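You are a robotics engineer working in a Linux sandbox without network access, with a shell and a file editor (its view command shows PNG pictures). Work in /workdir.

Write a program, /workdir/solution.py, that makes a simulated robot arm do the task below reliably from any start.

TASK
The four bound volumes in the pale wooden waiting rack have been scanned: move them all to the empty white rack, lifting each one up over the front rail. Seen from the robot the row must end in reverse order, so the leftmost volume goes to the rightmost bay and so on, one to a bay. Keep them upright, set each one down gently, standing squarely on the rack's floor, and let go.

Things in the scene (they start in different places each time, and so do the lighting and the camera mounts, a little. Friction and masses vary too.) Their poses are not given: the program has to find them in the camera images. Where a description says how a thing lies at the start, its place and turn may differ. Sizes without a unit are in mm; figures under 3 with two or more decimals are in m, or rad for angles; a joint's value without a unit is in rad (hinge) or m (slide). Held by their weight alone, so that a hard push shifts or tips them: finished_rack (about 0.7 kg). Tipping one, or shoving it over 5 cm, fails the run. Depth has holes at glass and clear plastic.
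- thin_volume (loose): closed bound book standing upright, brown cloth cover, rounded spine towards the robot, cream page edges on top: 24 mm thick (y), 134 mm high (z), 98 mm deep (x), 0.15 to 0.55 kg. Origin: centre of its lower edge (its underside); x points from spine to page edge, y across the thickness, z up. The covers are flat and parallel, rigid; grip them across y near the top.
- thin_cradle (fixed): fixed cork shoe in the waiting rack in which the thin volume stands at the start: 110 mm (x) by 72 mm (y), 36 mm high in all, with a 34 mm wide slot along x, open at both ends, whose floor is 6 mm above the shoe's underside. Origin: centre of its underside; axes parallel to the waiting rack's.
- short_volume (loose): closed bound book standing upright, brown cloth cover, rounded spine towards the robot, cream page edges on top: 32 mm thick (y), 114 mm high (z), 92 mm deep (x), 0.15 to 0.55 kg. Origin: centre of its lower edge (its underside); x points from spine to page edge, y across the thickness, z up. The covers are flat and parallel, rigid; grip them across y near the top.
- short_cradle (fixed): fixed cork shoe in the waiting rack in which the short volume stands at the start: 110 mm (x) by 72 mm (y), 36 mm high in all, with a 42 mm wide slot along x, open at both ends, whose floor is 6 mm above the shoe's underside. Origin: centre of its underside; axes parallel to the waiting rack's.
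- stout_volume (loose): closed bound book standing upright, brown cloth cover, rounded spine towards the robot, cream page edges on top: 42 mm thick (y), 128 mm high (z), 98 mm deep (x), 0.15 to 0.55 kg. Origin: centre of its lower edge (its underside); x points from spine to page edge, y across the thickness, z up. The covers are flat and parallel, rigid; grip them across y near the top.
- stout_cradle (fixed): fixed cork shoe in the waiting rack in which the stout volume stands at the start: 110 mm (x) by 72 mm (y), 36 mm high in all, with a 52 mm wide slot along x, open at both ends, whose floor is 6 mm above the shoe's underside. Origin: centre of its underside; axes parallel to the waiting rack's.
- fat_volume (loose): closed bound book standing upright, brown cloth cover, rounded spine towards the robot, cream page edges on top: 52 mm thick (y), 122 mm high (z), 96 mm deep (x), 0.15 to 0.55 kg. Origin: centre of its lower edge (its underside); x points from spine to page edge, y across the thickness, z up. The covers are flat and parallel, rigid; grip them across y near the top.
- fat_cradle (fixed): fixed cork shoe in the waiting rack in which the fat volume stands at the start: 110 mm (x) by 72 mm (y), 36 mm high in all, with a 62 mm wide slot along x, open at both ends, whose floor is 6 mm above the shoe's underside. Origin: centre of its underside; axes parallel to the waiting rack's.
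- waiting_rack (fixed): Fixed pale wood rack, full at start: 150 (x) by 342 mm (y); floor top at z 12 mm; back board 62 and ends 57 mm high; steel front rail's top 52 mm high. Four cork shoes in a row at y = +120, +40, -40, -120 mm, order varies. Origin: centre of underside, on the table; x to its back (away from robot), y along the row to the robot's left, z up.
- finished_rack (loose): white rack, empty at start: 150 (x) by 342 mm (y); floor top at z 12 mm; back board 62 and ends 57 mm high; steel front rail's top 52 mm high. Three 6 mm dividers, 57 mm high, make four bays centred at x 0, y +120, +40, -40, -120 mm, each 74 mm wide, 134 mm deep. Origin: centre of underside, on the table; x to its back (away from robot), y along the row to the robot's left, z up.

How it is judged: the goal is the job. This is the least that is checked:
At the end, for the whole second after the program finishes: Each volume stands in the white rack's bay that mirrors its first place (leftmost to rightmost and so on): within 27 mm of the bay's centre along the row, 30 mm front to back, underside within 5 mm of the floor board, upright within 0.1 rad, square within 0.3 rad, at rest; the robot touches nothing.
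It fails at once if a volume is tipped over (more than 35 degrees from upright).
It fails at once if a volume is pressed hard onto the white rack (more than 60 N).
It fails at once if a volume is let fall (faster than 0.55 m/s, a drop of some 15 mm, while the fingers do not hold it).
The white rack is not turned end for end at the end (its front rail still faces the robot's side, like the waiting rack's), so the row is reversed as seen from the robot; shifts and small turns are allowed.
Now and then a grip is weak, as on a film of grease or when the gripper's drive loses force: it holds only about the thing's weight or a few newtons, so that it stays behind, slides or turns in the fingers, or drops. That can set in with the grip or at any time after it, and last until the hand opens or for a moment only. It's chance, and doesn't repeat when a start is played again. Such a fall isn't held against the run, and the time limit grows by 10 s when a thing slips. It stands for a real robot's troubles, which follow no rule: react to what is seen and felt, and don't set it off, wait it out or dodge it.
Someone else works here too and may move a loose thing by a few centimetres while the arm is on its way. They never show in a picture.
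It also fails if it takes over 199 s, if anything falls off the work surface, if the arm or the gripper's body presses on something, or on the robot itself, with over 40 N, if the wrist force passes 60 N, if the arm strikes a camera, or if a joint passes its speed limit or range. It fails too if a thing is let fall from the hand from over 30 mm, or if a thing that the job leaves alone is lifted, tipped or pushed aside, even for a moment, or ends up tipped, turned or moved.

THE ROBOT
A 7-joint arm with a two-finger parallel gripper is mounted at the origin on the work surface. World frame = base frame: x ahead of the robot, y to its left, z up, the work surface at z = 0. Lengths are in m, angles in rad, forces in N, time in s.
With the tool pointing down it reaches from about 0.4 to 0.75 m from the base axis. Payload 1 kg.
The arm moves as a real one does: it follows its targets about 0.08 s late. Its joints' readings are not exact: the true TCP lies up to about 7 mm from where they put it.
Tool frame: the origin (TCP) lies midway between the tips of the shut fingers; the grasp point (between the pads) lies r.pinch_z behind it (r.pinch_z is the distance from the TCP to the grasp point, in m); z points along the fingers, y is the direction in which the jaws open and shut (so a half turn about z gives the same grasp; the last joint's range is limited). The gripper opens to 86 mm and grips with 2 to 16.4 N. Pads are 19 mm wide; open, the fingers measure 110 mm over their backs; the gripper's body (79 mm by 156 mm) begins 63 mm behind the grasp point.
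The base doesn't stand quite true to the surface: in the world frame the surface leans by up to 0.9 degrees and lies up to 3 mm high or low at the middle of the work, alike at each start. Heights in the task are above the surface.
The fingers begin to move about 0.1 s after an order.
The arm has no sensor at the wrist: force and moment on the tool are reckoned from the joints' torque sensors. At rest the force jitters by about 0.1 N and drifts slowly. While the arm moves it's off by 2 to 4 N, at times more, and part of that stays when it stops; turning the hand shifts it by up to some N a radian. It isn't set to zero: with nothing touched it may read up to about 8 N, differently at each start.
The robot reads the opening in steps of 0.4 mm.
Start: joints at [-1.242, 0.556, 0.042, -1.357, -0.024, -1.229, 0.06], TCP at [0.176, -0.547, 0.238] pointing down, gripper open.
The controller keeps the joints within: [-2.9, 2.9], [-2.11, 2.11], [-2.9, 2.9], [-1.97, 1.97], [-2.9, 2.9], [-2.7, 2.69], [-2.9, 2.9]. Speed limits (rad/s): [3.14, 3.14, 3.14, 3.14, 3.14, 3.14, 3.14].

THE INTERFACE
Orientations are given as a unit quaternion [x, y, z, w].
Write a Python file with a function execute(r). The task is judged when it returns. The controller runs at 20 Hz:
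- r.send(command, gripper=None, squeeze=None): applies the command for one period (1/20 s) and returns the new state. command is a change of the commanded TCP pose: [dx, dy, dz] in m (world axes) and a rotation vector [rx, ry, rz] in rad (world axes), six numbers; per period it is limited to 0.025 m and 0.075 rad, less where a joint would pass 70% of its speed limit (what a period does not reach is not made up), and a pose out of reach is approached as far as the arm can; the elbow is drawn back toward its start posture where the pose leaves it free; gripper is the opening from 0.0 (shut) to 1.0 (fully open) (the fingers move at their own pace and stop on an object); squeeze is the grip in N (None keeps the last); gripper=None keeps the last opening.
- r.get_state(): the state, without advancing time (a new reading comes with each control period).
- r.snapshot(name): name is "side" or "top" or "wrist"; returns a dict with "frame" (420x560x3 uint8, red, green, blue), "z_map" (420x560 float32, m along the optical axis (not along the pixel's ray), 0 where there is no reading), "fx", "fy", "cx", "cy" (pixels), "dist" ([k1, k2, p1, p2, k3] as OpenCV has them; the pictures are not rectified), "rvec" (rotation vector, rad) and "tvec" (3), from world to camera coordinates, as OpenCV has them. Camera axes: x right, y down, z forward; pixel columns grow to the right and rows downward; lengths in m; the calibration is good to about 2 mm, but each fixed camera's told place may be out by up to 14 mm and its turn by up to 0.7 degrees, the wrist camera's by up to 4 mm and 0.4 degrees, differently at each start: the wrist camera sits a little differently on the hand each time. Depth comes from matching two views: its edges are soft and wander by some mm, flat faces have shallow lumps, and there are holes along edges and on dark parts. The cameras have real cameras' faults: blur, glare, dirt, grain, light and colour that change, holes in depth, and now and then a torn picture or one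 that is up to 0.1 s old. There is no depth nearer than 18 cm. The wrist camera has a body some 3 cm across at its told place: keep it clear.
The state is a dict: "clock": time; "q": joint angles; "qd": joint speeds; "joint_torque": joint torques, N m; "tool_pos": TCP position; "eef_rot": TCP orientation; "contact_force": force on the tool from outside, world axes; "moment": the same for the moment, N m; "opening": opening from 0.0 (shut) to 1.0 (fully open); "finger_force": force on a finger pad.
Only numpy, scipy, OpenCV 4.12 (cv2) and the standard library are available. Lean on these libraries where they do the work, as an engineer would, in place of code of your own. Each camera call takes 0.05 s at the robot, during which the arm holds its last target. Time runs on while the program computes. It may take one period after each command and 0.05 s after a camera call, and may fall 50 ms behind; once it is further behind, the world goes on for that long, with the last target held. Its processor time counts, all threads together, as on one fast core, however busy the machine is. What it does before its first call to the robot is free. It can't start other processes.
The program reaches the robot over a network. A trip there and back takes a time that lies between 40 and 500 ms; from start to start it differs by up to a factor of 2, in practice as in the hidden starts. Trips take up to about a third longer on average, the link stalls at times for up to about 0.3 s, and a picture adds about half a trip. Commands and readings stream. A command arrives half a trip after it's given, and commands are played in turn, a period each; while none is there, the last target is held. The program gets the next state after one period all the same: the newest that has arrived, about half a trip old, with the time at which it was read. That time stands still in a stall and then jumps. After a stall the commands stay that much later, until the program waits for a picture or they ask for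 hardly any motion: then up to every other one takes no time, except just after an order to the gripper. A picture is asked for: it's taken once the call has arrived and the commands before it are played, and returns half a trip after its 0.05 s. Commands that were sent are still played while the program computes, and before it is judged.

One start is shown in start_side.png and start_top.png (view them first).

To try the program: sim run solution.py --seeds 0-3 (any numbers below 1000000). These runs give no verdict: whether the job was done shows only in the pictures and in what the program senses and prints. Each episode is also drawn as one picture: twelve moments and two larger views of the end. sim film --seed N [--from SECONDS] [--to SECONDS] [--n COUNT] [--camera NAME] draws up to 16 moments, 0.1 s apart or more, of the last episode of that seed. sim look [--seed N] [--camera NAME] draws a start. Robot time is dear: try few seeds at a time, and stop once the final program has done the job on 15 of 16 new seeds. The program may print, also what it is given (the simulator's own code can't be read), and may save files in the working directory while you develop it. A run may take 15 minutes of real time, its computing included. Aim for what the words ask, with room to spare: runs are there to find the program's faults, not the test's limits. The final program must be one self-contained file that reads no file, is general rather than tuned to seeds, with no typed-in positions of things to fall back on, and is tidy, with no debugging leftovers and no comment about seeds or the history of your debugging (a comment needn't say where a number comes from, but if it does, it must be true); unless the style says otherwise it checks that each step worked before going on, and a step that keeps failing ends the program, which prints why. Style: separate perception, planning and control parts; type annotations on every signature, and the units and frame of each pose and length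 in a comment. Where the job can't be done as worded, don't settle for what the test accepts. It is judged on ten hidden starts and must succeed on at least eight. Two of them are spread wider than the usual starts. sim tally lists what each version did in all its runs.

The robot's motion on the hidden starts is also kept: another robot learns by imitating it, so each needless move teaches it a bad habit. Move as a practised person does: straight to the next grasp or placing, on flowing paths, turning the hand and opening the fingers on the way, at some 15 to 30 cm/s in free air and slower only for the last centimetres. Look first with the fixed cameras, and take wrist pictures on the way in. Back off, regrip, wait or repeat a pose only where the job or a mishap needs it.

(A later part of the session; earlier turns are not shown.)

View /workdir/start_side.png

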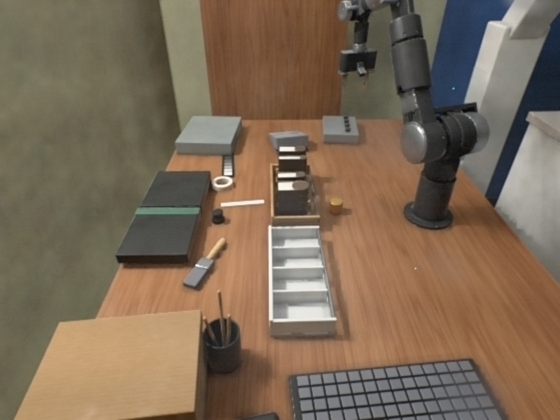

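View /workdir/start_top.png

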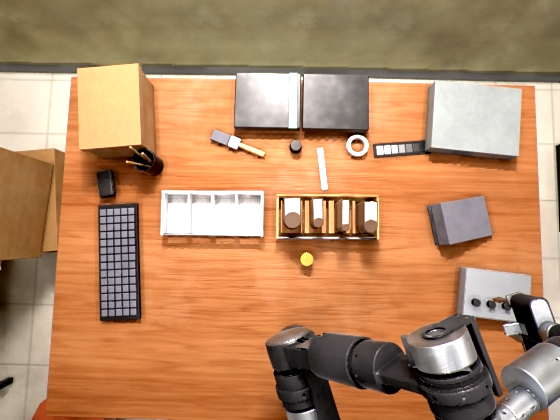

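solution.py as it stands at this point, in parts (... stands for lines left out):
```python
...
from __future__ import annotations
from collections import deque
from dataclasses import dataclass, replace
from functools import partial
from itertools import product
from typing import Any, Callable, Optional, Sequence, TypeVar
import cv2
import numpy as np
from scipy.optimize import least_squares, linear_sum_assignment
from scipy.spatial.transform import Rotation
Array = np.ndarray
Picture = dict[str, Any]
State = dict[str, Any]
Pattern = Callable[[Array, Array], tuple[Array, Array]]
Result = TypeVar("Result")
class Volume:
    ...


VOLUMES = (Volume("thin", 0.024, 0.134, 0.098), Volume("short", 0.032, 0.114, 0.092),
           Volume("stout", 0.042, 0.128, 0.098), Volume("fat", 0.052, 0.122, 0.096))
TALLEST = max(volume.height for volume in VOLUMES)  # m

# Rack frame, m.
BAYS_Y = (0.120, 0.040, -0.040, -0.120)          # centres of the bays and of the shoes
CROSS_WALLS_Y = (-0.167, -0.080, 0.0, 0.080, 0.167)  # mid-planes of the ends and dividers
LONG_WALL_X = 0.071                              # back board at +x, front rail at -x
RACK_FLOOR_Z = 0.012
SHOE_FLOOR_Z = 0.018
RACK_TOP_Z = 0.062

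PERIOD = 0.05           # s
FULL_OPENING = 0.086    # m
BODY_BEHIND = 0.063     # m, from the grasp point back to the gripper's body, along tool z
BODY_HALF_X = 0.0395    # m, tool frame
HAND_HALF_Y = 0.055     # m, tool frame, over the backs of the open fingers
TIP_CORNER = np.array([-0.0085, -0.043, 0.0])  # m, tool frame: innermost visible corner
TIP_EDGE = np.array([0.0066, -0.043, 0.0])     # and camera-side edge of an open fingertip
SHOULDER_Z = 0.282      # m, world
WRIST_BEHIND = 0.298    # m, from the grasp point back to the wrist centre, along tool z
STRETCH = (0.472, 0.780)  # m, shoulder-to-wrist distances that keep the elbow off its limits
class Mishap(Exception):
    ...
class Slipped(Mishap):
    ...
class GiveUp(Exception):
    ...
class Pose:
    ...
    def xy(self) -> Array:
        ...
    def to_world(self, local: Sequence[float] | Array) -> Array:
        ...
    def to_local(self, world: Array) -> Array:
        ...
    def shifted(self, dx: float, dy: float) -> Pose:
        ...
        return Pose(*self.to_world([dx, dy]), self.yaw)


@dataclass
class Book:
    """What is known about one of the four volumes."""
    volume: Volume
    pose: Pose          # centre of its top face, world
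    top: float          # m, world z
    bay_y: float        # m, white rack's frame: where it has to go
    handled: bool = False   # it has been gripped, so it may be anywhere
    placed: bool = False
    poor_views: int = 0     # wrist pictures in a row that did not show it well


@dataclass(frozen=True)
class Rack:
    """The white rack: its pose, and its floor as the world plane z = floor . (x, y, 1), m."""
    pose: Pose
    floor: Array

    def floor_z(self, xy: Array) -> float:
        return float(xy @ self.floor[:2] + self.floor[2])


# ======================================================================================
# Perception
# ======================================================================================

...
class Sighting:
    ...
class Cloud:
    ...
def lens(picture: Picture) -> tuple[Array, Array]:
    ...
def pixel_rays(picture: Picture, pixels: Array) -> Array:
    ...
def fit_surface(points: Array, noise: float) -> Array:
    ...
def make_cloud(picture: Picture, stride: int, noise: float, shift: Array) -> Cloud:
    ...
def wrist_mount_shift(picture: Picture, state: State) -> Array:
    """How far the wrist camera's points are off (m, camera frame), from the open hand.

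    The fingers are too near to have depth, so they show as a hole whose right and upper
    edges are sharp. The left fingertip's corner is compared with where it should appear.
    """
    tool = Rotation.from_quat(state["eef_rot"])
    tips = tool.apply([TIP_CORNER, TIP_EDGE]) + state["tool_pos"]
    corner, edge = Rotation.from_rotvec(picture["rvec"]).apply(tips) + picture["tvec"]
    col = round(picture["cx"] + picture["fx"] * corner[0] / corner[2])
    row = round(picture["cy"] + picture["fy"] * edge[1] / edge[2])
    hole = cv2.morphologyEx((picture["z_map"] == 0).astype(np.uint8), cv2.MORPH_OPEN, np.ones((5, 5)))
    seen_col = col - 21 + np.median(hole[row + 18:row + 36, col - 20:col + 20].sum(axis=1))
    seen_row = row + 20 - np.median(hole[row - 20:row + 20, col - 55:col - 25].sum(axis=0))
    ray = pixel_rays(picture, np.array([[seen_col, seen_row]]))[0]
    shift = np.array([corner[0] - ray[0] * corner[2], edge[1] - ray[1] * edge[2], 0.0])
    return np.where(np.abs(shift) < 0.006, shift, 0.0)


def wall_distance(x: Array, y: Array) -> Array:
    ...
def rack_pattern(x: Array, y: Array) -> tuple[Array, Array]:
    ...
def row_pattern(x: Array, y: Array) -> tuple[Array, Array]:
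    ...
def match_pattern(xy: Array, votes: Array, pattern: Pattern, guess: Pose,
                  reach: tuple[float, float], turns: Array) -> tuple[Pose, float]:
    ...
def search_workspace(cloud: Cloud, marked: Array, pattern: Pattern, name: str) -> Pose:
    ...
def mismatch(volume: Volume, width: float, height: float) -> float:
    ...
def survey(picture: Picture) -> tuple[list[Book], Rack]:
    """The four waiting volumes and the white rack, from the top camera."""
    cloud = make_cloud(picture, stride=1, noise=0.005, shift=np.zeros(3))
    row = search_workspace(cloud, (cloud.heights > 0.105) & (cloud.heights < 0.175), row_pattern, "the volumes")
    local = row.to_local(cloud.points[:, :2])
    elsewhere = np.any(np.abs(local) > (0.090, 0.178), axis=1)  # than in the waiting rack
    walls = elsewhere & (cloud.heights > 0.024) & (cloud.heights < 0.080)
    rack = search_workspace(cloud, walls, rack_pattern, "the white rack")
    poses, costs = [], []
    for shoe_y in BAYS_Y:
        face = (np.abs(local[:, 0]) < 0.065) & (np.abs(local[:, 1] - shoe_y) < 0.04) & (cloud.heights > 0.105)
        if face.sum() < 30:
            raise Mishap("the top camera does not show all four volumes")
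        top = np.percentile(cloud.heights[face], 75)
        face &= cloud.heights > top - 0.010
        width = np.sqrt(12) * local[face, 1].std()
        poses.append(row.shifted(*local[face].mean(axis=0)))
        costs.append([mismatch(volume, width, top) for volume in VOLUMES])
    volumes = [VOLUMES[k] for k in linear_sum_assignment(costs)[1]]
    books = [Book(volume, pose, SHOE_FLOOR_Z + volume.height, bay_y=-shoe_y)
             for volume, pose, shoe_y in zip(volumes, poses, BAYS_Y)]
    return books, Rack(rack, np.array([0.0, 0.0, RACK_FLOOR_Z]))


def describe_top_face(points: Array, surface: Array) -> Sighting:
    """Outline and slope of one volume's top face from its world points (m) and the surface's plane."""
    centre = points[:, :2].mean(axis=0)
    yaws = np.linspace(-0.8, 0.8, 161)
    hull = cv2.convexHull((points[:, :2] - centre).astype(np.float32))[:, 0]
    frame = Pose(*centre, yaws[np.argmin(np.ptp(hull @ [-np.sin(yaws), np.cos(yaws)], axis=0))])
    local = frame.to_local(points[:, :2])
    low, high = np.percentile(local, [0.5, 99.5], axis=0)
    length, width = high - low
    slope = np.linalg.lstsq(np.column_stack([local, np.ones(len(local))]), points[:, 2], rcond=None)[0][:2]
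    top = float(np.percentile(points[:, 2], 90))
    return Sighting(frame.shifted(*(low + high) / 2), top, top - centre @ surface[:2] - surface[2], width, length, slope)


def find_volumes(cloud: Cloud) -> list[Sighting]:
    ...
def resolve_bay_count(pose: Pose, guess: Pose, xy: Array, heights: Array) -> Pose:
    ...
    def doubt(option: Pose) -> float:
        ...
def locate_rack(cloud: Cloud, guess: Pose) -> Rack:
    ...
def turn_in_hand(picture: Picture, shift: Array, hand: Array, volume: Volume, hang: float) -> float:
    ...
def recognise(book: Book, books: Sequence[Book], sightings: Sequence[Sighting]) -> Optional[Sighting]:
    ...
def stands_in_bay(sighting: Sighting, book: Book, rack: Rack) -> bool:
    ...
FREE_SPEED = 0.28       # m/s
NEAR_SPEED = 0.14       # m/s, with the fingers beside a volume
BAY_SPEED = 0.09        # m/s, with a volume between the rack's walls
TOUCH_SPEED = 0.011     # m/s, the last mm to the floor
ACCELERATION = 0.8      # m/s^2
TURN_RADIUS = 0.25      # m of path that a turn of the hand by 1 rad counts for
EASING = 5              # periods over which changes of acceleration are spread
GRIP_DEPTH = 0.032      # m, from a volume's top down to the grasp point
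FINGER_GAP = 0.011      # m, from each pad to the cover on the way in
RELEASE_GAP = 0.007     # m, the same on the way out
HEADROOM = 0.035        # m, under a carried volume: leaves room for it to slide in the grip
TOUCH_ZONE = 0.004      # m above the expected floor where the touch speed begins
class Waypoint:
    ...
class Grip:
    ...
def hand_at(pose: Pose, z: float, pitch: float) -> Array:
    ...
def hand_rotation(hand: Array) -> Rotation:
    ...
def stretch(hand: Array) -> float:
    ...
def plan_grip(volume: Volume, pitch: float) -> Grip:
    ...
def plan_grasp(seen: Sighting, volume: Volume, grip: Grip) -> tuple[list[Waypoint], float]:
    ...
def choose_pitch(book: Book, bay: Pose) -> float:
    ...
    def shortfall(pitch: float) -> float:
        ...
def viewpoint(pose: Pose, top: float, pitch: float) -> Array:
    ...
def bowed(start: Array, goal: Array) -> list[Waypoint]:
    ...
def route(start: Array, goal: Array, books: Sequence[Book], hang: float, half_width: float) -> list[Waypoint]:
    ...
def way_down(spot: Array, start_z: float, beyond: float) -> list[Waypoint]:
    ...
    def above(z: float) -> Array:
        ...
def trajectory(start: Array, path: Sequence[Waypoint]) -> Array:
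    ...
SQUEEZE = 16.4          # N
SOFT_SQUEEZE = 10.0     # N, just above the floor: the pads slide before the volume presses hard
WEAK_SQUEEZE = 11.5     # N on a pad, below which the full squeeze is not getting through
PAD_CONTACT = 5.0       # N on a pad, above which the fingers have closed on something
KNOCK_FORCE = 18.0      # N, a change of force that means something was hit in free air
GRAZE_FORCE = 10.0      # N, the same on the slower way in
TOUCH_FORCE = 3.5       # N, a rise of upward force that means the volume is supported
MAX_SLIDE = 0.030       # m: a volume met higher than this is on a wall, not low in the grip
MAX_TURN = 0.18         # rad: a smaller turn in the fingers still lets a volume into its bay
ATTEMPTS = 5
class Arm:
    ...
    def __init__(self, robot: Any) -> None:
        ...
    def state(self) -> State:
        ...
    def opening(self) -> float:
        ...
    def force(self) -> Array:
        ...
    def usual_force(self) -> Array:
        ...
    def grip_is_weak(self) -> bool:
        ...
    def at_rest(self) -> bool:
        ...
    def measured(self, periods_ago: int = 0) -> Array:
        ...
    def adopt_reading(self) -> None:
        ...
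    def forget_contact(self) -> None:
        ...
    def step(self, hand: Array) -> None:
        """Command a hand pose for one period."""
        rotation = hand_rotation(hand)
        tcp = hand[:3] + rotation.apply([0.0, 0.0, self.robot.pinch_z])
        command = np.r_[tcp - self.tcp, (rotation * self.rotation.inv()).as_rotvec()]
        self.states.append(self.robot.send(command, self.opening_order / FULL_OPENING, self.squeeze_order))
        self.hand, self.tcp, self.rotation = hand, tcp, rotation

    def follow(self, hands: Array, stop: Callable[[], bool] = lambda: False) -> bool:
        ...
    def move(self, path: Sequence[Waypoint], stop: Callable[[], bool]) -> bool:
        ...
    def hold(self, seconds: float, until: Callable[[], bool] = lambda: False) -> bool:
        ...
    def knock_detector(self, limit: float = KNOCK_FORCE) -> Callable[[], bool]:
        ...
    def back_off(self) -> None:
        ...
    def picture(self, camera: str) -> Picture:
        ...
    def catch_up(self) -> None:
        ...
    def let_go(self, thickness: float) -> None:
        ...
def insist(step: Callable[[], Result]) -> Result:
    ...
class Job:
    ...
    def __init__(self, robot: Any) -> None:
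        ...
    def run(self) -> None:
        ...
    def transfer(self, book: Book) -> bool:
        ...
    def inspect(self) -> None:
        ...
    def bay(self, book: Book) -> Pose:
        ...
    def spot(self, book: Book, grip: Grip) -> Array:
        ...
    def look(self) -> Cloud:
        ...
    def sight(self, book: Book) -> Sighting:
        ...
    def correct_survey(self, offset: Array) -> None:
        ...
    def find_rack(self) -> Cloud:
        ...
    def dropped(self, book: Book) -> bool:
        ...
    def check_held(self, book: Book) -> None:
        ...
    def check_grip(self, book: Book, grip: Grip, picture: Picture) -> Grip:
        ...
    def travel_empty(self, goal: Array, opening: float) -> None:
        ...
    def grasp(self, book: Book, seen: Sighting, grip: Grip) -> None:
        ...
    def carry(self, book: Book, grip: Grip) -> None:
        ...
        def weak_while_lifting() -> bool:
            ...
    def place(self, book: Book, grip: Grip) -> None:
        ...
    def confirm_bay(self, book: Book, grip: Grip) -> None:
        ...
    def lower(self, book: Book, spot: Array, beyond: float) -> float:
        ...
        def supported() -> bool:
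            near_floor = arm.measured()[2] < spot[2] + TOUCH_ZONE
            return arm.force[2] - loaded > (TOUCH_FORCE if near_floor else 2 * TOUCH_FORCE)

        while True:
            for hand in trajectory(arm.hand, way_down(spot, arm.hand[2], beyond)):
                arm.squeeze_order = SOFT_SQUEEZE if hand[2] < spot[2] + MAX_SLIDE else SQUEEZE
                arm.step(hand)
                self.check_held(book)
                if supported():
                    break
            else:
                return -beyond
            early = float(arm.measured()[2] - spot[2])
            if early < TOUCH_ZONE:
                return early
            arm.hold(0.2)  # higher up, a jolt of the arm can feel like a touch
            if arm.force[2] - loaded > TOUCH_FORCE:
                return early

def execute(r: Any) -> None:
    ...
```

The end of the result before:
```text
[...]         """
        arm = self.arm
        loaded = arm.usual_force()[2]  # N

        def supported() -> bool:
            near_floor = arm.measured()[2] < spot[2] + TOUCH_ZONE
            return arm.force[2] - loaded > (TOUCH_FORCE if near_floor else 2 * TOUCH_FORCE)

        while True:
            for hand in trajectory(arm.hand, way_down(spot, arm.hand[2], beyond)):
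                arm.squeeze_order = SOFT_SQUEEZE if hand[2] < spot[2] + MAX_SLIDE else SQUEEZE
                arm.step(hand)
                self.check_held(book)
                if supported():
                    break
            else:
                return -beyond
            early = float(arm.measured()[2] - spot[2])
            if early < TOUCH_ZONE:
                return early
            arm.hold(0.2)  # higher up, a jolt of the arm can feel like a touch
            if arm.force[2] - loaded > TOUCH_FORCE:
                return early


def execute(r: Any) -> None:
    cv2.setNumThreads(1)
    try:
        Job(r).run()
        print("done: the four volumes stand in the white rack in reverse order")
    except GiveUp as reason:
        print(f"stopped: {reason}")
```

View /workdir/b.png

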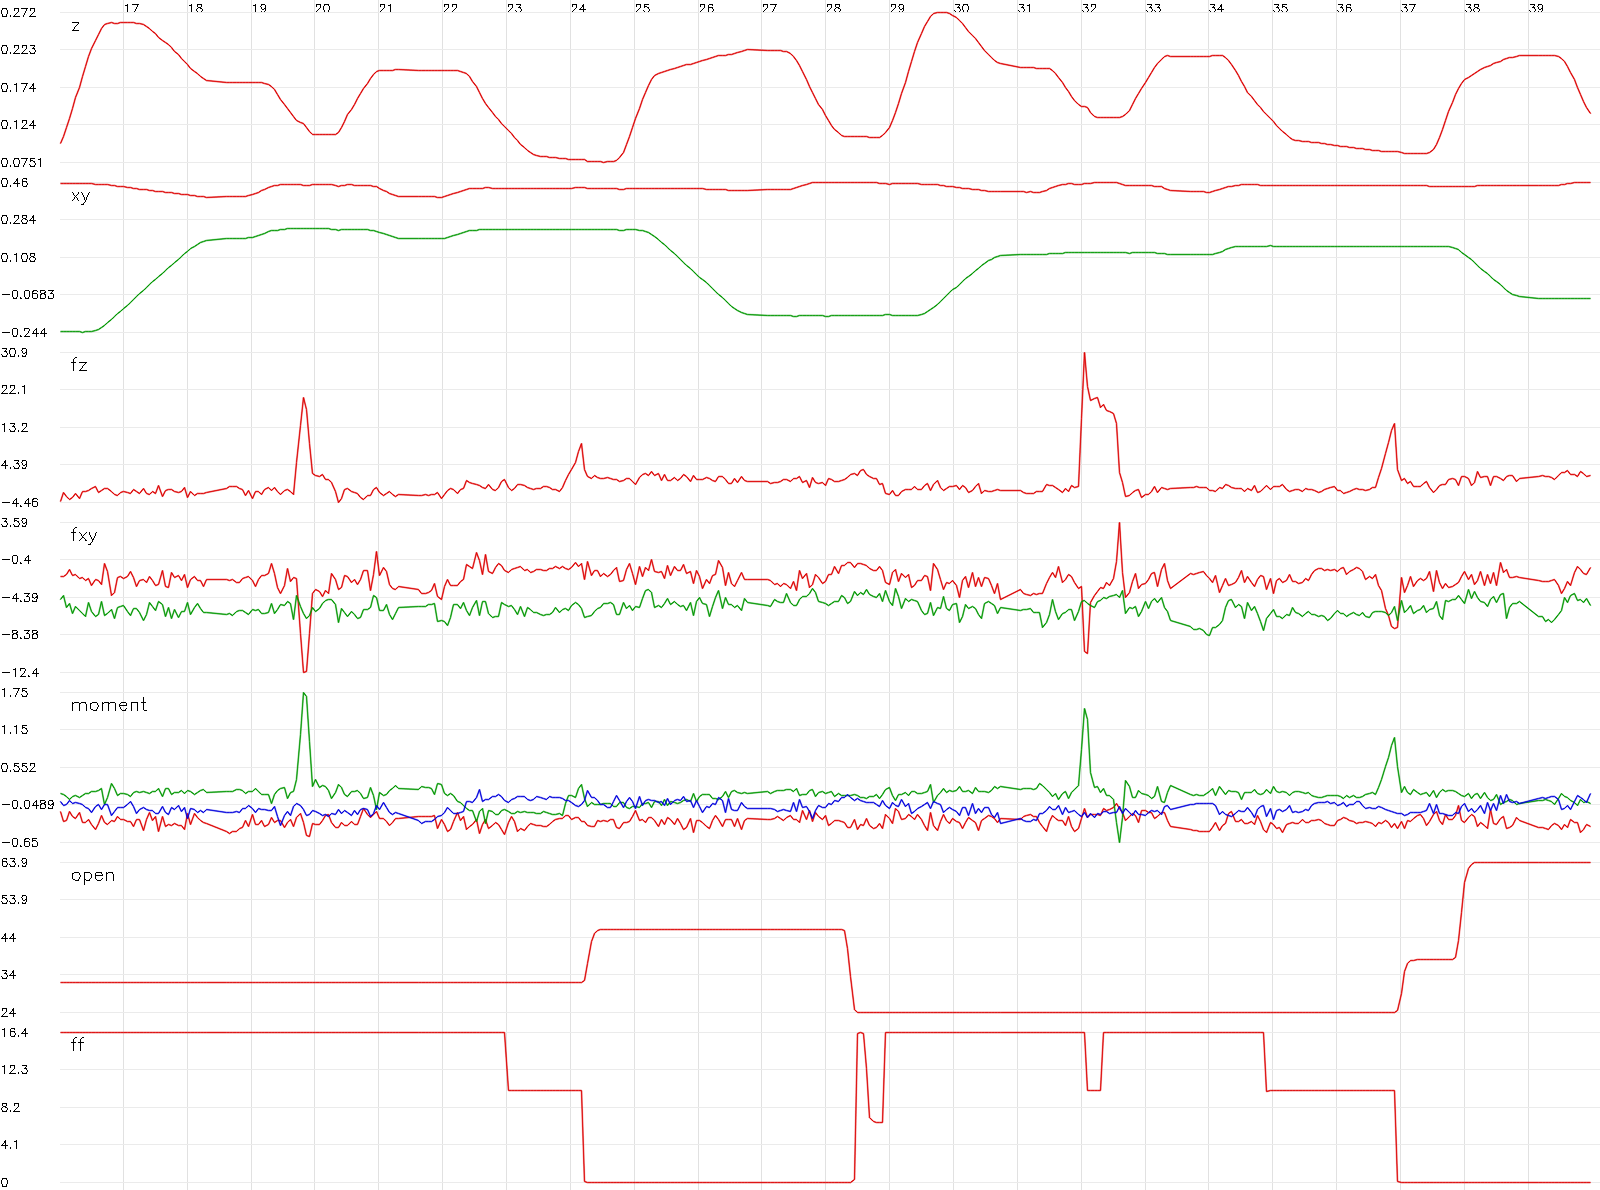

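```bash
cd /workdir; python3 - <<'E'
s=open('solution.py').read()
def rep(a,b):
    global s
    assert s.count(a)==1,a
    s=s.replace(a,b)
rep('''        if face.sum() < 30:
            raise Mishap("the top camera does not show all four volumes")
''','''        if face.sum() < 30:  # hidden by a hole in the depth: it is whichever volume is left over
            poses.append(row.shifted(0.0, shoe_y))
            costs.append([0.0] * len(VOLUMES))
            continue
''')
rep('''            arm.hold(0.2)  # higher up, a jolt of the arm can feel like a touch
            if arm.force[2] - loaded > TOUCH_FORCE:
                return early
''','''            # Higher up, a jolt of the arm can feel like a touch; a true one lasts or grows.
            grows = arm.hold(0.2, lambda: arm.force[2] - loaded > KNOCK_FORCE)
            if grows or arm.force[2] - loaded > TOUCH_FORCE:
                return early
''')
rep('"""How far the wrist camera\'s points are off (m, camera frame), from the open hand.','"""The correction (m, camera frame) to the wrist camera\'s points, from a picture of the open hand.')
rep("np.abs(shift) < 0.006","np.abs(shift) < 0.007")
rep('''        self.states.append(self.robot.send(command, self.opening_order / FULL_OPENING, self.squeeze_order))
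''','''        gripper = self.opening_order / FULL_OPENING
        self.states.append(self.robot.send(command, gripper=gripper, squeeze=self.squeeze_order))
''')
rep('''    return Sighting(frame.shifted(*(low + high) / 2), top, top - centre @ surface[:2] - surface[2], width, length, slope)''',
'''    height = top - centre @ surface[:2] - surface[2]
    return Sighting(frame.shifted(*(low + high) / 2), top, height, width, length, slope)''')
rep('''    elsewhere = np.any(np.abs(local) > (0.090, 0.178), axis=1)  # than in the waiting rack
    walls = elsewhere &''','''    outside_waiting_rack = np.any(np.abs(local) > (0.090, 0.178), axis=1)
    walls = outside_waiting_rack &''')
rep('''BAYS_Y = (0.120, 0.040, -0.040, -0.120)          # centres''','''BAYS_Y = (0.120, 0.040, -0.040, -0.120)              # centres''')
rep('''LONG_WALL_X = 0.071                              # back''','''LONG_WALL_X = 0.071                                  # back''')
rep('''    pose: Pose          # centre of its top face, world
    top: float          # m, world z
    bay_y: float        # m, white''','''    pose: Pose              # centre of its top face, world
    top: float              # m, world z
    bay_y: float            # m, white''')
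rep('''    def floor_z(self, xy: Array) -> float:
''','''    def floor_z(self, xy: Array) -> float:
        """World z of the floor at a world xy, m."""
''')
open('solution.py','w').write(s)
E
awk 'length>120{print FILENAME": "FNR}' solution.py; sed -n 322,670p solution.py
```

```bash
cd /workdir; sim run solution.py --seeds 100-107
```

```text

def find_volumes(cloud: Cloud) -> list[Sighting]:
    """Every book-sized top face in a wrist picture."""
    points = cloud.points[cloud.level & (cloud.heights > 0.095) & (cloud.heights < 0.200)]
    if len(points) == 0:
        return []
    i, j = ((points[:, :2] - points[:, :2].min(axis=0)) / 0.003).astype(int).T + 4
    grid = np.zeros((i.max() + 5, j.max() + 5), np.uint8)
    grid[i, j] = 1
    grid = cv2.morphologyEx(cv2.morphologyEx(grid, cv2.MORPH_OPEN, np.ones((3, 3))), cv2.MORPH_CLOSE, np.ones((7, 1)))
    count, labels = cv2.connectedComponents(grid)
    labels = cv2.dilate(labels.astype(np.uint16), np.ones((3, 3)))[i, j]
    sightings = []
    for label in range(1, count):
        face = points[labels == label]
        if len(face) > 150:
            spread = max(0.005, 1.5 * np.ptp(np.percentile(face[:, 2], [25, 75])))
            face = face[np.abs(face[:, 2] - np.median(face[:, 2])) < spread]
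            sightings.append(describe_top_face(face, cloud.surface))
    return [s for s in sightings if 0.015 < s.width < 0.062 and 0.055 < s.length < 0.115]


def resolve_bay_count(pose: Pose, guess: Pose, xy: Array, heights: Array) -> Pose:
    """Settle a rack pose that may be a whole bay out, since its dividers look alike.

    Points (world xy and heights, m) speak against a pose if they show bare surface inside
    it, or more rack floor past its ends. If they do not decide, the nearest to the guess wins.
    """
    bare, floor = xy[heights < RACK_FLOOR_Z / 2], xy[np.abs(heights - RACK_FLOOR_Z) < 0.003]

    def doubt(option: Pose) -> float:
        inside = np.all(np.abs(option.to_local(bare)) < (0.064, 0.155), axis=1)
        x, y = np.abs(option.to_local(floor)).T
        past_end = (x < 0.064) & (y > 0.180) & (y < 0.235)
        return inside.sum() + 0.5 * past_end.sum() + 2000 * np.linalg.norm(option.xy - guess.xy)

    return min((pose.shifted(0.0, bays * (BAYS_Y[0] - BAYS_Y[1])) for bays in (-1, 0, 1)), key=doubt)


def locate_rack(cloud: Cloud, guess: Pose) -> Rack:
    """The white rack in a wrist picture, given that it is within some cm of the guess."""
    x, y = guess.to_local(cloud.points[:, :2]).T
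    near = (np.abs(x) < 0.18) & (np.abs(y) < 0.30) & (cloud.heights < RACK_TOP_Z + 0.008)
    xy, heights = cloud.points[near, :2], cloud.heights[near]
    votes = np.where(heights > 0.035, 1.0, -1.0)
    pose, _ = match_pattern(xy, votes, rack_pattern, guess, (0.072, 0.048), np.linspace(-0.28, 0.28, 9))
    pose = resolve_bay_count(pose, guess, xy, heights)

    crests = xy[heights > 0.045]
    for gate in (0.012, 0.007):
        walls = crests[wall_distance(*pose.to_local(crests).T) < gate]
        if len(walls) < 100:
            raise Mishap("the wrist camera does not show the white rack")
        walls = walls[::1 + len(walls) // 600]
        fit = least_squares(lambda p: wall_distance(*Pose(*p).to_local(walls).T), [pose.x, pose.y, pose.yaw],
                            loss="soft_l1", f_scale=0.003, x_scale=[1, 1, 8], max_nfev=10)
        pose = Pose(*fit.x)

    x, y = pose.to_local(xy).T
    distance = wall_distance(x, y)
    on_walls = (distance < 0.005) & (heights > 0.045)
    lengthwise, cross = on_walls & (np.abs(x) > 0.066), on_walls & (np.abs(x) < 0.060)
    floor = (np.abs(x) < 0.06) & (np.abs(y) < 0.16) & (distance > 0.01) & (np.abs(heights - RACK_FLOOR_Z) < 0.006)
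    if min(lengthwise.sum(), cross.sum(), floor.sum()) < 50 or np.mean(heights[distance < 0.002] > 0.025) < 0.5:
        raise Mishap("the white rack's walls do not fit the wrist picture")
    return Rack(pose, cloud.surface + [0.0, 0.0, np.median(heights[floor])])


def turn_in_hand(picture: Picture, shift: Array, hand: Array, volume: Volume, hang: float) -> float:
    """How far (rad, about its y) a held volume is from upright, by its outline in a wrist picture.

    hand is the hand pose (world); hang (m) is the underside's distance below
    it as gripped; shift (m, camera frame) corrects the mount. Only the outline's right half,
    above the fingertips, is used: the left half merges with the stereo shadow.
    """
    row, col, size = 60, round(picture["cx"]), (190, 110)  # pixels: the window's corner and size
    eye = Rotation.from_rotvec(picture["rvec"]).inv().apply(shift - picture["tvec"])
    behind = picture["z_map"][row:row + size[0], col:col + size[1]] > eye[2] - RACK_TOP_Z - 0.015
    cost = np.where(behind, 2.0, -1.0).astype(np.float32)  # of covering each pixel
    box = np.array(list(product((-volume.depth / 2, volume.depth / 2), (-volume.thickness / 2, volume.thickness / 2),
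                                (-hang, volume.height - hang))))
    trials = np.array(list(product(np.linspace(-0.6, 0.6, 31), np.linspace(-0.016, 0.032, 7))))  # turn, slide
    turns = Rotation.from_euler("ZY", np.column_stack([np.full(len(trials), hand[3]), trials[:, 0]])).as_matrix()
    corners = (box - trials[:, 1, None, None] * [0.0, 0.0, 1.0]) @ turns.transpose(0, 2, 1) + hand[:3]
    pixels, _ = cv2.projectPoints(corners.reshape(-1, 3), np.asarray(picture["rvec"]), picture["tvec"] - shift,
                                  *lens(picture))
    outlines = np.rint(pixels.reshape(-1, 8, 2) - (col, row)).astype(np.int32)
    totals = [cost[cv2.fillConvexPoly(np.zeros(size, np.uint8), cv2.convexHull(outline), 1) > 0].sum()
              for outline in outlines]
    return float(trials[np.argmin(totals), 0])


def recognise(book: Book, books: Sequence[Book], sightings: Sequence[Sighting]) -> Optional[Sighting]:
    """The sighting that shows a book: the one in its shoe or, once handled, the nearest like it.

    A face that slopes steeply belongs to a fallen book, which cannot be gripped from above.
    """
    if book.handled:
        taken = [other.pose.xy for other in books if other is not book]
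        fitting = [s for s in sightings if abs(s.width - book.volume.thickness) < 0.007 and np.hypot(*s.slope) < 0.5
                   and all(np.linalg.norm(s.pose.xy - xy) > 0.02 for xy in taken)]
    else:
        fitting = [s for s in sightings if np.all(np.abs(book.pose.to_local(s.pose.xy)) < (0.065, 0.039))]
    return min(fitting, key=lambda s: np.linalg.norm(s.pose.xy - book.pose.xy), default=None)


def stands_in_bay(sighting: Sighting, book: Book, rack: Rack) -> bool:
    """Whether a sighted volume stands upright and square on the floor of the book's bay."""
    x, y = rack.pose.to_local(sighting.pose.xy)
    above_floor = sighting.top - book.volume.height - rack.floor_z(sighting.pose.xy)
    return (abs(x) < 0.026 and abs(y - book.bay_y) < 0.024 and abs(above_floor) < 0.006
            and abs(sighting.pose.yaw - rack.pose.yaw) < 0.25 and np.hypot(*sighting.slope) < 0.15)


# ======================================================================================
# Planning
# ======================================================================================
# A hand pose is the array (x, y, z, yaw, pitch): the grasp point in the world (m), the
# turn about world z, and the tilt about the jaws' axis (rad; above 0 the wrist leans away
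# from the robot). With both angles 0 the fingers point down and the jaws shut along y.

FREE_SPEED = 0.28       # m/s
NEAR_SPEED = 0.14       # m/s, with the fingers beside a volume
BAY_SPEED = 0.09        # m/s, with a volume between the rack's walls
TOUCH_SPEED = 0.011     # m/s, the last mm to the floor
ACCELERATION = 0.8      # m/s^2
TURN_RADIUS = 0.25      # m of path that a turn of the hand by 1 rad counts for
EASING = 5              # periods over which changes of acceleration are spread
GRIP_DEPTH = 0.032      # m, from a volume's top down to the grasp point
FINGER_GAP = 0.011      # m, from each pad to the cover on the way in
RELEASE_GAP = 0.007     # m, the same on the way out
HEADROOM = 0.035        # m, under a carried volume: leaves room for it to slide in the grip
TOUCH_ZONE = 0.004      # m above the expected floor where the touch speed begins


@dataclass(frozen=True)
class Waypoint:
    hand: Array                 # hand pose
    speed: float = FREE_SPEED   # m/s, on the way to it
    blend: float = 0.05         # m before and after it over which its corner is rounded


@dataclass(frozen=True)
class Grip:
    """How a volume sits in the hand."""
    hang: float     # m, from the grasp point down to the volume's underside
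    pitch: float    # rad, the hand's pitch when the volume is upright


def hand_at(pose: Pose, z: float, pitch: float) -> Array:
    """The hand pose square over a thing, with the grasp point at world z (m)."""
    return np.array([pose.x, pose.y, z, pose.yaw, pitch])


def hand_rotation(hand: Array) -> Rotation:
    """The tool frame's orientation in the world."""
    return Rotation.from_euler("ZYX", [hand[3], hand[4], np.pi])


def stretch(hand: Array) -> float:
    """Distance (m) from the shoulder to the wrist at a hand pose."""
    wrist = hand[:3] - hand_rotation(hand).apply([0.0, 0.0, WRIST_BEHIND])
    return float(np.linalg.norm(wrist - [0.0, 0.0, SHOULDER_Z]))


def plan_grip(volume: Volume, pitch: float) -> Grip:
    """Grip near the top, with the gripper's body clear of the tallest possible neighbour."""
    body = BODY_BEHIND * np.cos(pitch) - BODY_HALF_X * abs(np.sin(pitch))
    return Grip(max(volume.height - GRIP_DEPTH, TALLEST + 0.011 - body), pitch)


def plan_grasp(seen: Sighting, volume: Volume, grip: Grip) -> tuple[list[Waypoint], float]:
    """The way down astride a sighted volume and the opening (m) for it, allowing for a sideways lean."""
    lean = seen.slope[1] * 0.7 * GRIP_DEPTH if abs(seen.slope[1]) > 0.1 else 0.0
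    pose, speed = seen.pose.shifted(0.0, lean), NEAR_SPEED / 3 if lean else NEAR_SPEED
    path = [Waypoint(hand_at(pose, seen.top + 0.040, grip.pitch), blend=0.022),
            Waypoint(hand_at(pose, seen.top - volume.height + grip.hang, grip.pitch), speed)]
    return path, min(volume.thickness + 2 * (FINGER_GAP + abs(lean)), FULL_OPENING)


def choose_pitch(book: Book, bay: Pose) -> float:
    """The least pitch (rad) at which the whole way from the book to its bay is in easy reach."""
    low = book.volume.height - GRIP_DEPTH + RACK_FLOOR_Z
    stops = [(book.pose, low), (book.pose, low + TALLEST + HEADROOM), (bay, low), (bay, low + 0.1)]

    def shortfall(pitch: float) -> float:
        reach = np.array([stretch(hand_at(pose, z, pitch)) for pose, z in stops])
        return max(0.0, STRETCH[0] - reach.min(), reach.max() - STRETCH[1])

    if shortfall(0.0) == 0.0:
        return 0.0
    return float(min(np.linspace(-0.3, 0.3, 21), key=lambda pitch: shortfall(pitch) + 0.01 * abs(pitch)))


def viewpoint(pose: Pose, top: float, pitch: float) -> Array:
    """A hand pose from which the wrist camera sees, past the fingers, a top face at world z top (m)."""
    rise = 0.080
    return hand_at(pose.shifted(-0.035 + rise * np.sin(pitch), 0.0), top + rise, pitch)


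def bowed(start: Array, goal: Array) -> list[Waypoint]:
    """A leg between hand poses, bent outward if a straight one would pass too near the base."""
    line = np.linspace(start, goal, 11)[1:-1]
    reach = [stretch(hand) for hand in line]
    if min(reach) >= min(STRETCH[0], stretch(start), stretch(goal)):
        return [Waypoint(goal)]
    via = line[np.argmin(reach)].copy()
    via[:2] *= 1 + 2.0 * (STRETCH[0] - min(reach)) / np.hypot(*via[:2])
    return [Waypoint(via, blend=0.3), Waypoint(goal)]


def route(start: Array, goal: Array, books: Sequence[Book], hang: float, half_width: float) -> list[Waypoint]:
    """Straight up, over the racks and the books in the way, and on to the goal (hand poses).

    The load reaches hang (m) below the grasp point and half_width (m) to each side of it.
    The goal is raised if a book stands under it.
    """
    line = np.linspace(start, goal, 60)
    lowest = RACK_TOP_Z + HEADROOM + hang
    needed = np.full(len(line), lowest)
    for book in books:
        x, y = np.abs(book.pose.to_local(line[:, :2])).T
        over = (x < book.volume.depth + 0.025) & (y < book.volume.thickness / 2 + half_width + 0.020)
        needed[over] = np.maximum(needed[over], book.top + HEADROOM + hang)
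    cruise = needed.max()
    end, last = line[-1], line[np.flatnonzero(needed > lowest)[-1] if cruise > lowest else 0]
    end[2] = max(end[2], needed[-1])
    path, here = [], start
    if start[2] < cruise:
        here = np.r_[start[:2], cruise, start[3:]]
        path.append(Waypoint(here))
    if end[2] < cruise:
        path += bowed(here, np.r_[last[:2], cruise, last[3:]])
        here = path[-1].hand
    return path + bowed(here, end)


def way_down(spot: Array, start_z: float, beyond: float) -> list[Waypoint]:
    """From world z start_z (m) to the hand pose at which the floor should be met, and beyond (m) it."""
    def above(z: float) -> Array:
        return np.r_[spot[:2], z, spot[3:]]

    entry = spot[2] + RACK_TOP_Z
    path = [Waypoint(above(start_z), blend=0.025 if start_z > entry else 0.004)]
    if start_z > entry:
        path.append(Waypoint(above(entry)))
    if start_z > spot[2] + TOUCH_ZONE:
        path.append(Waypoint(above(spot[2] + TOUCH_ZONE), BAY_SPEED))
    return path + [Waypoint(above(spot[2] - beyond), TOUCH_SPEED)]


def trajectory(start: Array, path: Sequence[Waypoint]) -> Array:
    """Hand poses, one a period, that flow from rest at start through the path to rest at its end."""
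    scale = np.array([1.0, 1.0, 1.0, TURN_RADIUS, TURN_RADIUS])
    corners, legs = [start * scale], []
    for waypoint in path:
        if np.linalg.norm(waypoint.hand * scale - corners[-1]) > 0.0005:
            corners.append(waypoint.hand * scale)
            legs.append(waypoint)
    if not legs:
        return np.array([path[-1].hand])
    steps = np.diff(corners, axis=0)
    lengths = np.linalg.norm(steps, axis=1)
    steps /= lengths[:, None]

    # Straight pieces joined by parabolic corners, with a speed limit for each sample.
    points, limits, used = [corners[0][None]], [np.zeros(1)], 0.0
    for k, leg in enumerate(legs):
        turning = k + 1 < len(legs) and steps[k] @ steps[k + 1] < 0.9999
        blend = min(leg.blend, 0.9 * (lengths[k] - used), 0.6 * lengths[k + 1]) if turning else 0.0
        count = 3 + int((lengths[k] - used - blend) / 0.002)
        entry = corners[k + 1] - blend * steps[k]
        points.append(np.linspace(points[-1][-1], entry, count)[1:])
        limits.append(np.full(count - 1, leg.speed))
        if turning:
            t = np.linspace(0, 1, 25)[1:, None]
            points.append(corners[k + 1] + blend * (t ** 2 * steps[k + 1] - (1 - t) ** 2 * steps[k]))
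            swing = np.sqrt(2 * ACCELERATION * blend / np.linalg.norm(steps[k + 1] - steps[k]))
            limits.append(np.full(len(t), min(leg.speed, swing)))
        if k + 1 < len(legs):
            limits[-1][-1] = min(limits[-1][-1], legs[k + 1].speed)
        used = blend
    points, limits = np.vstack(points), np.concatenate(limits)
    limits[-1] = 0.0

    gaps = np.linalg.norm(np.diff(points, axis=0), axis=1)
    gain = 2 * ACCELERATION * np.r_[0.0, np.cumsum(gaps)]
    speeding_up = np.minimum.accumulate(limits ** 2 - gain) + gain
    slowing_down = np.minimum.accumulate((limits ** 2 + gain)[::-1])[::-1] - gain
    speeds = np.sqrt(np.maximum(np.minimum(speeding_up, slowing_down), 1e-8))
    times = np.r_[0.0, np.cumsum(2 * gaps / (speeds[1:] + speeds[:-1]))]
    ticks = np.arange(2 - EASING, np.ceil(times[-1] / PERIOD) + EASING) * PERIOD
    return np.column_stack([np.convolve(np.interp(ticks, times, axis), np.ones(EASING) / EASING, "valid")
                            for axis in (points / scale).T])


# ======================================================================================
# Control
# ======================================================================================

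SQUEEZE = 16.4          # N
SOFT_SQUEEZE = 10.0     # N, just above the floor: the pads slide before the volume presses hard
WEAK_SQUEEZE = 11.5     # N on a pad, below which the full squeeze is not getting through
PAD_CONTACT = 5.0       # N on a pad, above which the fingers have closed on something
KNOCK_FORCE = 18.0      # N, a change of force that means something was hit in free air
GRAZE_FORCE = 10.0      # N, the same on the slower way in
TOUCH_FORCE = 3.5       # N, a rise of upward force that means the volume is supported
MAX_SLIDE = 0.030       # m: a volume met higher than this is on a wall, not low in the grip
MAX_TURN = 0.18         # rad: a smaller turn in the fingers still lets a volume into its bay
ATTEMPTS = 5


class Arm:
    """Streams hand poses to the robot and keeps its last half second of readings."""

    def __init__(self, robot: Any) -> None:
        self.robot = robot
        self.states: deque[State] = deque([robot.get_state()], maxlen=12)
        self.opening_order = FULL_OPENING  # m
        self.squeeze_order = SQUEEZE       # N
        self.adopt_reading()

    @property
    def state(self) -> State:
        return self.states[-1]

    @property
    def opening(self) -> float:
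        """The gap between the pads, m."""
        return self.state["opening"] * FULL_OPENING

    @property
    def force(self) -> Array:
        """The newest force on the tool, N, world axes."""
        return np.asarray(self.state["contact_force"])

    def usual_force(self) -> Array:
        """The recent force on the tool without its jitter, N, world axes."""
        return np.median([state["contact_force"] for state in self.states], axis=0)

    def grip_is_weak(self) -> bool:
        """Whether the pads have pressed too little for more than an instant."""
        return all(state["finger_force"] < WEAK_SQUEEZE for state in list(self.states)[-3:])

    def at_rest(self) -> bool:
        return bool(np.abs(self.state["qd"]).max() < 0.03)

    def measured(self, periods_ago: int = 0) -> Array:
        """The hand pose by the newest reading, or an earlier one."""
```

```text
seed 100: ran (42.26 s, 0.18 s of it while the program computed)
  peaks (forces smoothed over 0.04 s; joint_speed as a share of its limit): {'wrist_N': 12.79, 'joint_speed': 0.3}
  printed:
    done: the four volumes stand in the white rack in reverse order
seed 101: ran (43.84 s, 0.18 s of it while the program computed)
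  peaks (forces smoothed over 0.04 s; joint_speed as a share of its limit): {'wrist_N': 16.43, 'joint_speed': 0.21}
  printed:
    done: the four volumes stand in the white rack in reverse order
seed 102: ran (44.93 s, 0.21 s of it while the program computed)
  peaks (forces smoothed over 0.04 s; joint_speed as a share of its limit): {'wrist_N': 13.81, 'joint_speed': 0.25}; upsets: ['finished_rack was moved 26 mm at 2.6 s']
  printed:
    done: the four volumes stand in the white rack in reverse order
seed 103: ran (41.19 s, 0.17 s of it while the program computed)
  peaks (forces smoothed over 0.04 s; joint_speed as a share of its limit): {'wrist_N': 18.67, 'joint_speed': 0.24}; upsets: ['finished_rack was moved 18 mm at 7.8 s']
  printed:
    done: the four volumes stand in the white rack in reverse order
seed 104: ran (43.64 s, 0.06 s of it while the program computed)
  peaks (forces smoothed over 0.04 s; joint_speed as a share of its limit): {'wrist_N': 12.33, 'joint_speed': 0.23}
  printed:
    done: the four volumes stand in the white rack in reverse order
seed 105: ran (43.18 s, 0.08 s of it while the program computed)
  peaks (forces smoothed over 0.04 s; joint_speed as a share of its limit): {'wrist_N': 11.24, 'joint_speed': 0.25}; upsets: ['finished_rack was moved 29 mm at 10.6 s']
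  printed:
    mishap: the white rack has moved too far to be measured from so low
    done: the four volumes stand in the white rack in reverse order
seed 106: ran (42.08 s, 0.12 s of it while the program computed)
  peaks (forces smoothed over 0.04 s; joint_speed as a share of its limit): {'wrist_N': 13.85, 'joint_speed': 0.22}
  printed:
    done: the four volumes stand in the white rack in reverse order
seed 107: ran (41.85 s, 0.11 s of it while the program computed)
  peaks (forces smoothed over 0.04 s; joint_speed as a share of its limit): {'wrist_N': 8.96, 'joint_speed': 0.23}
  printed:
    done: the four volumes stand in the white rack in reverse order
seed 100 drawn, picture: /workdir/pics/film_34_100.png
seed 101 drawn, picture: /workdir/pics/film_34_101.png
seed 102 drawn, picture: /workdir/pics/film_34_102.png
seed 103 drawn, picture: /workdir/pics/film_34_103.png
seed 104 drawn, picture: /workdir/pics/film_34_104.png
seed 105 drawn, picture: /workdir/pics/film_34_105.png
seed 106 drawn, picture: /workdir/pics/film_34_106.png
seed 107 drawn, picture: /workdir/pics/film_34_107.png
8 run
```

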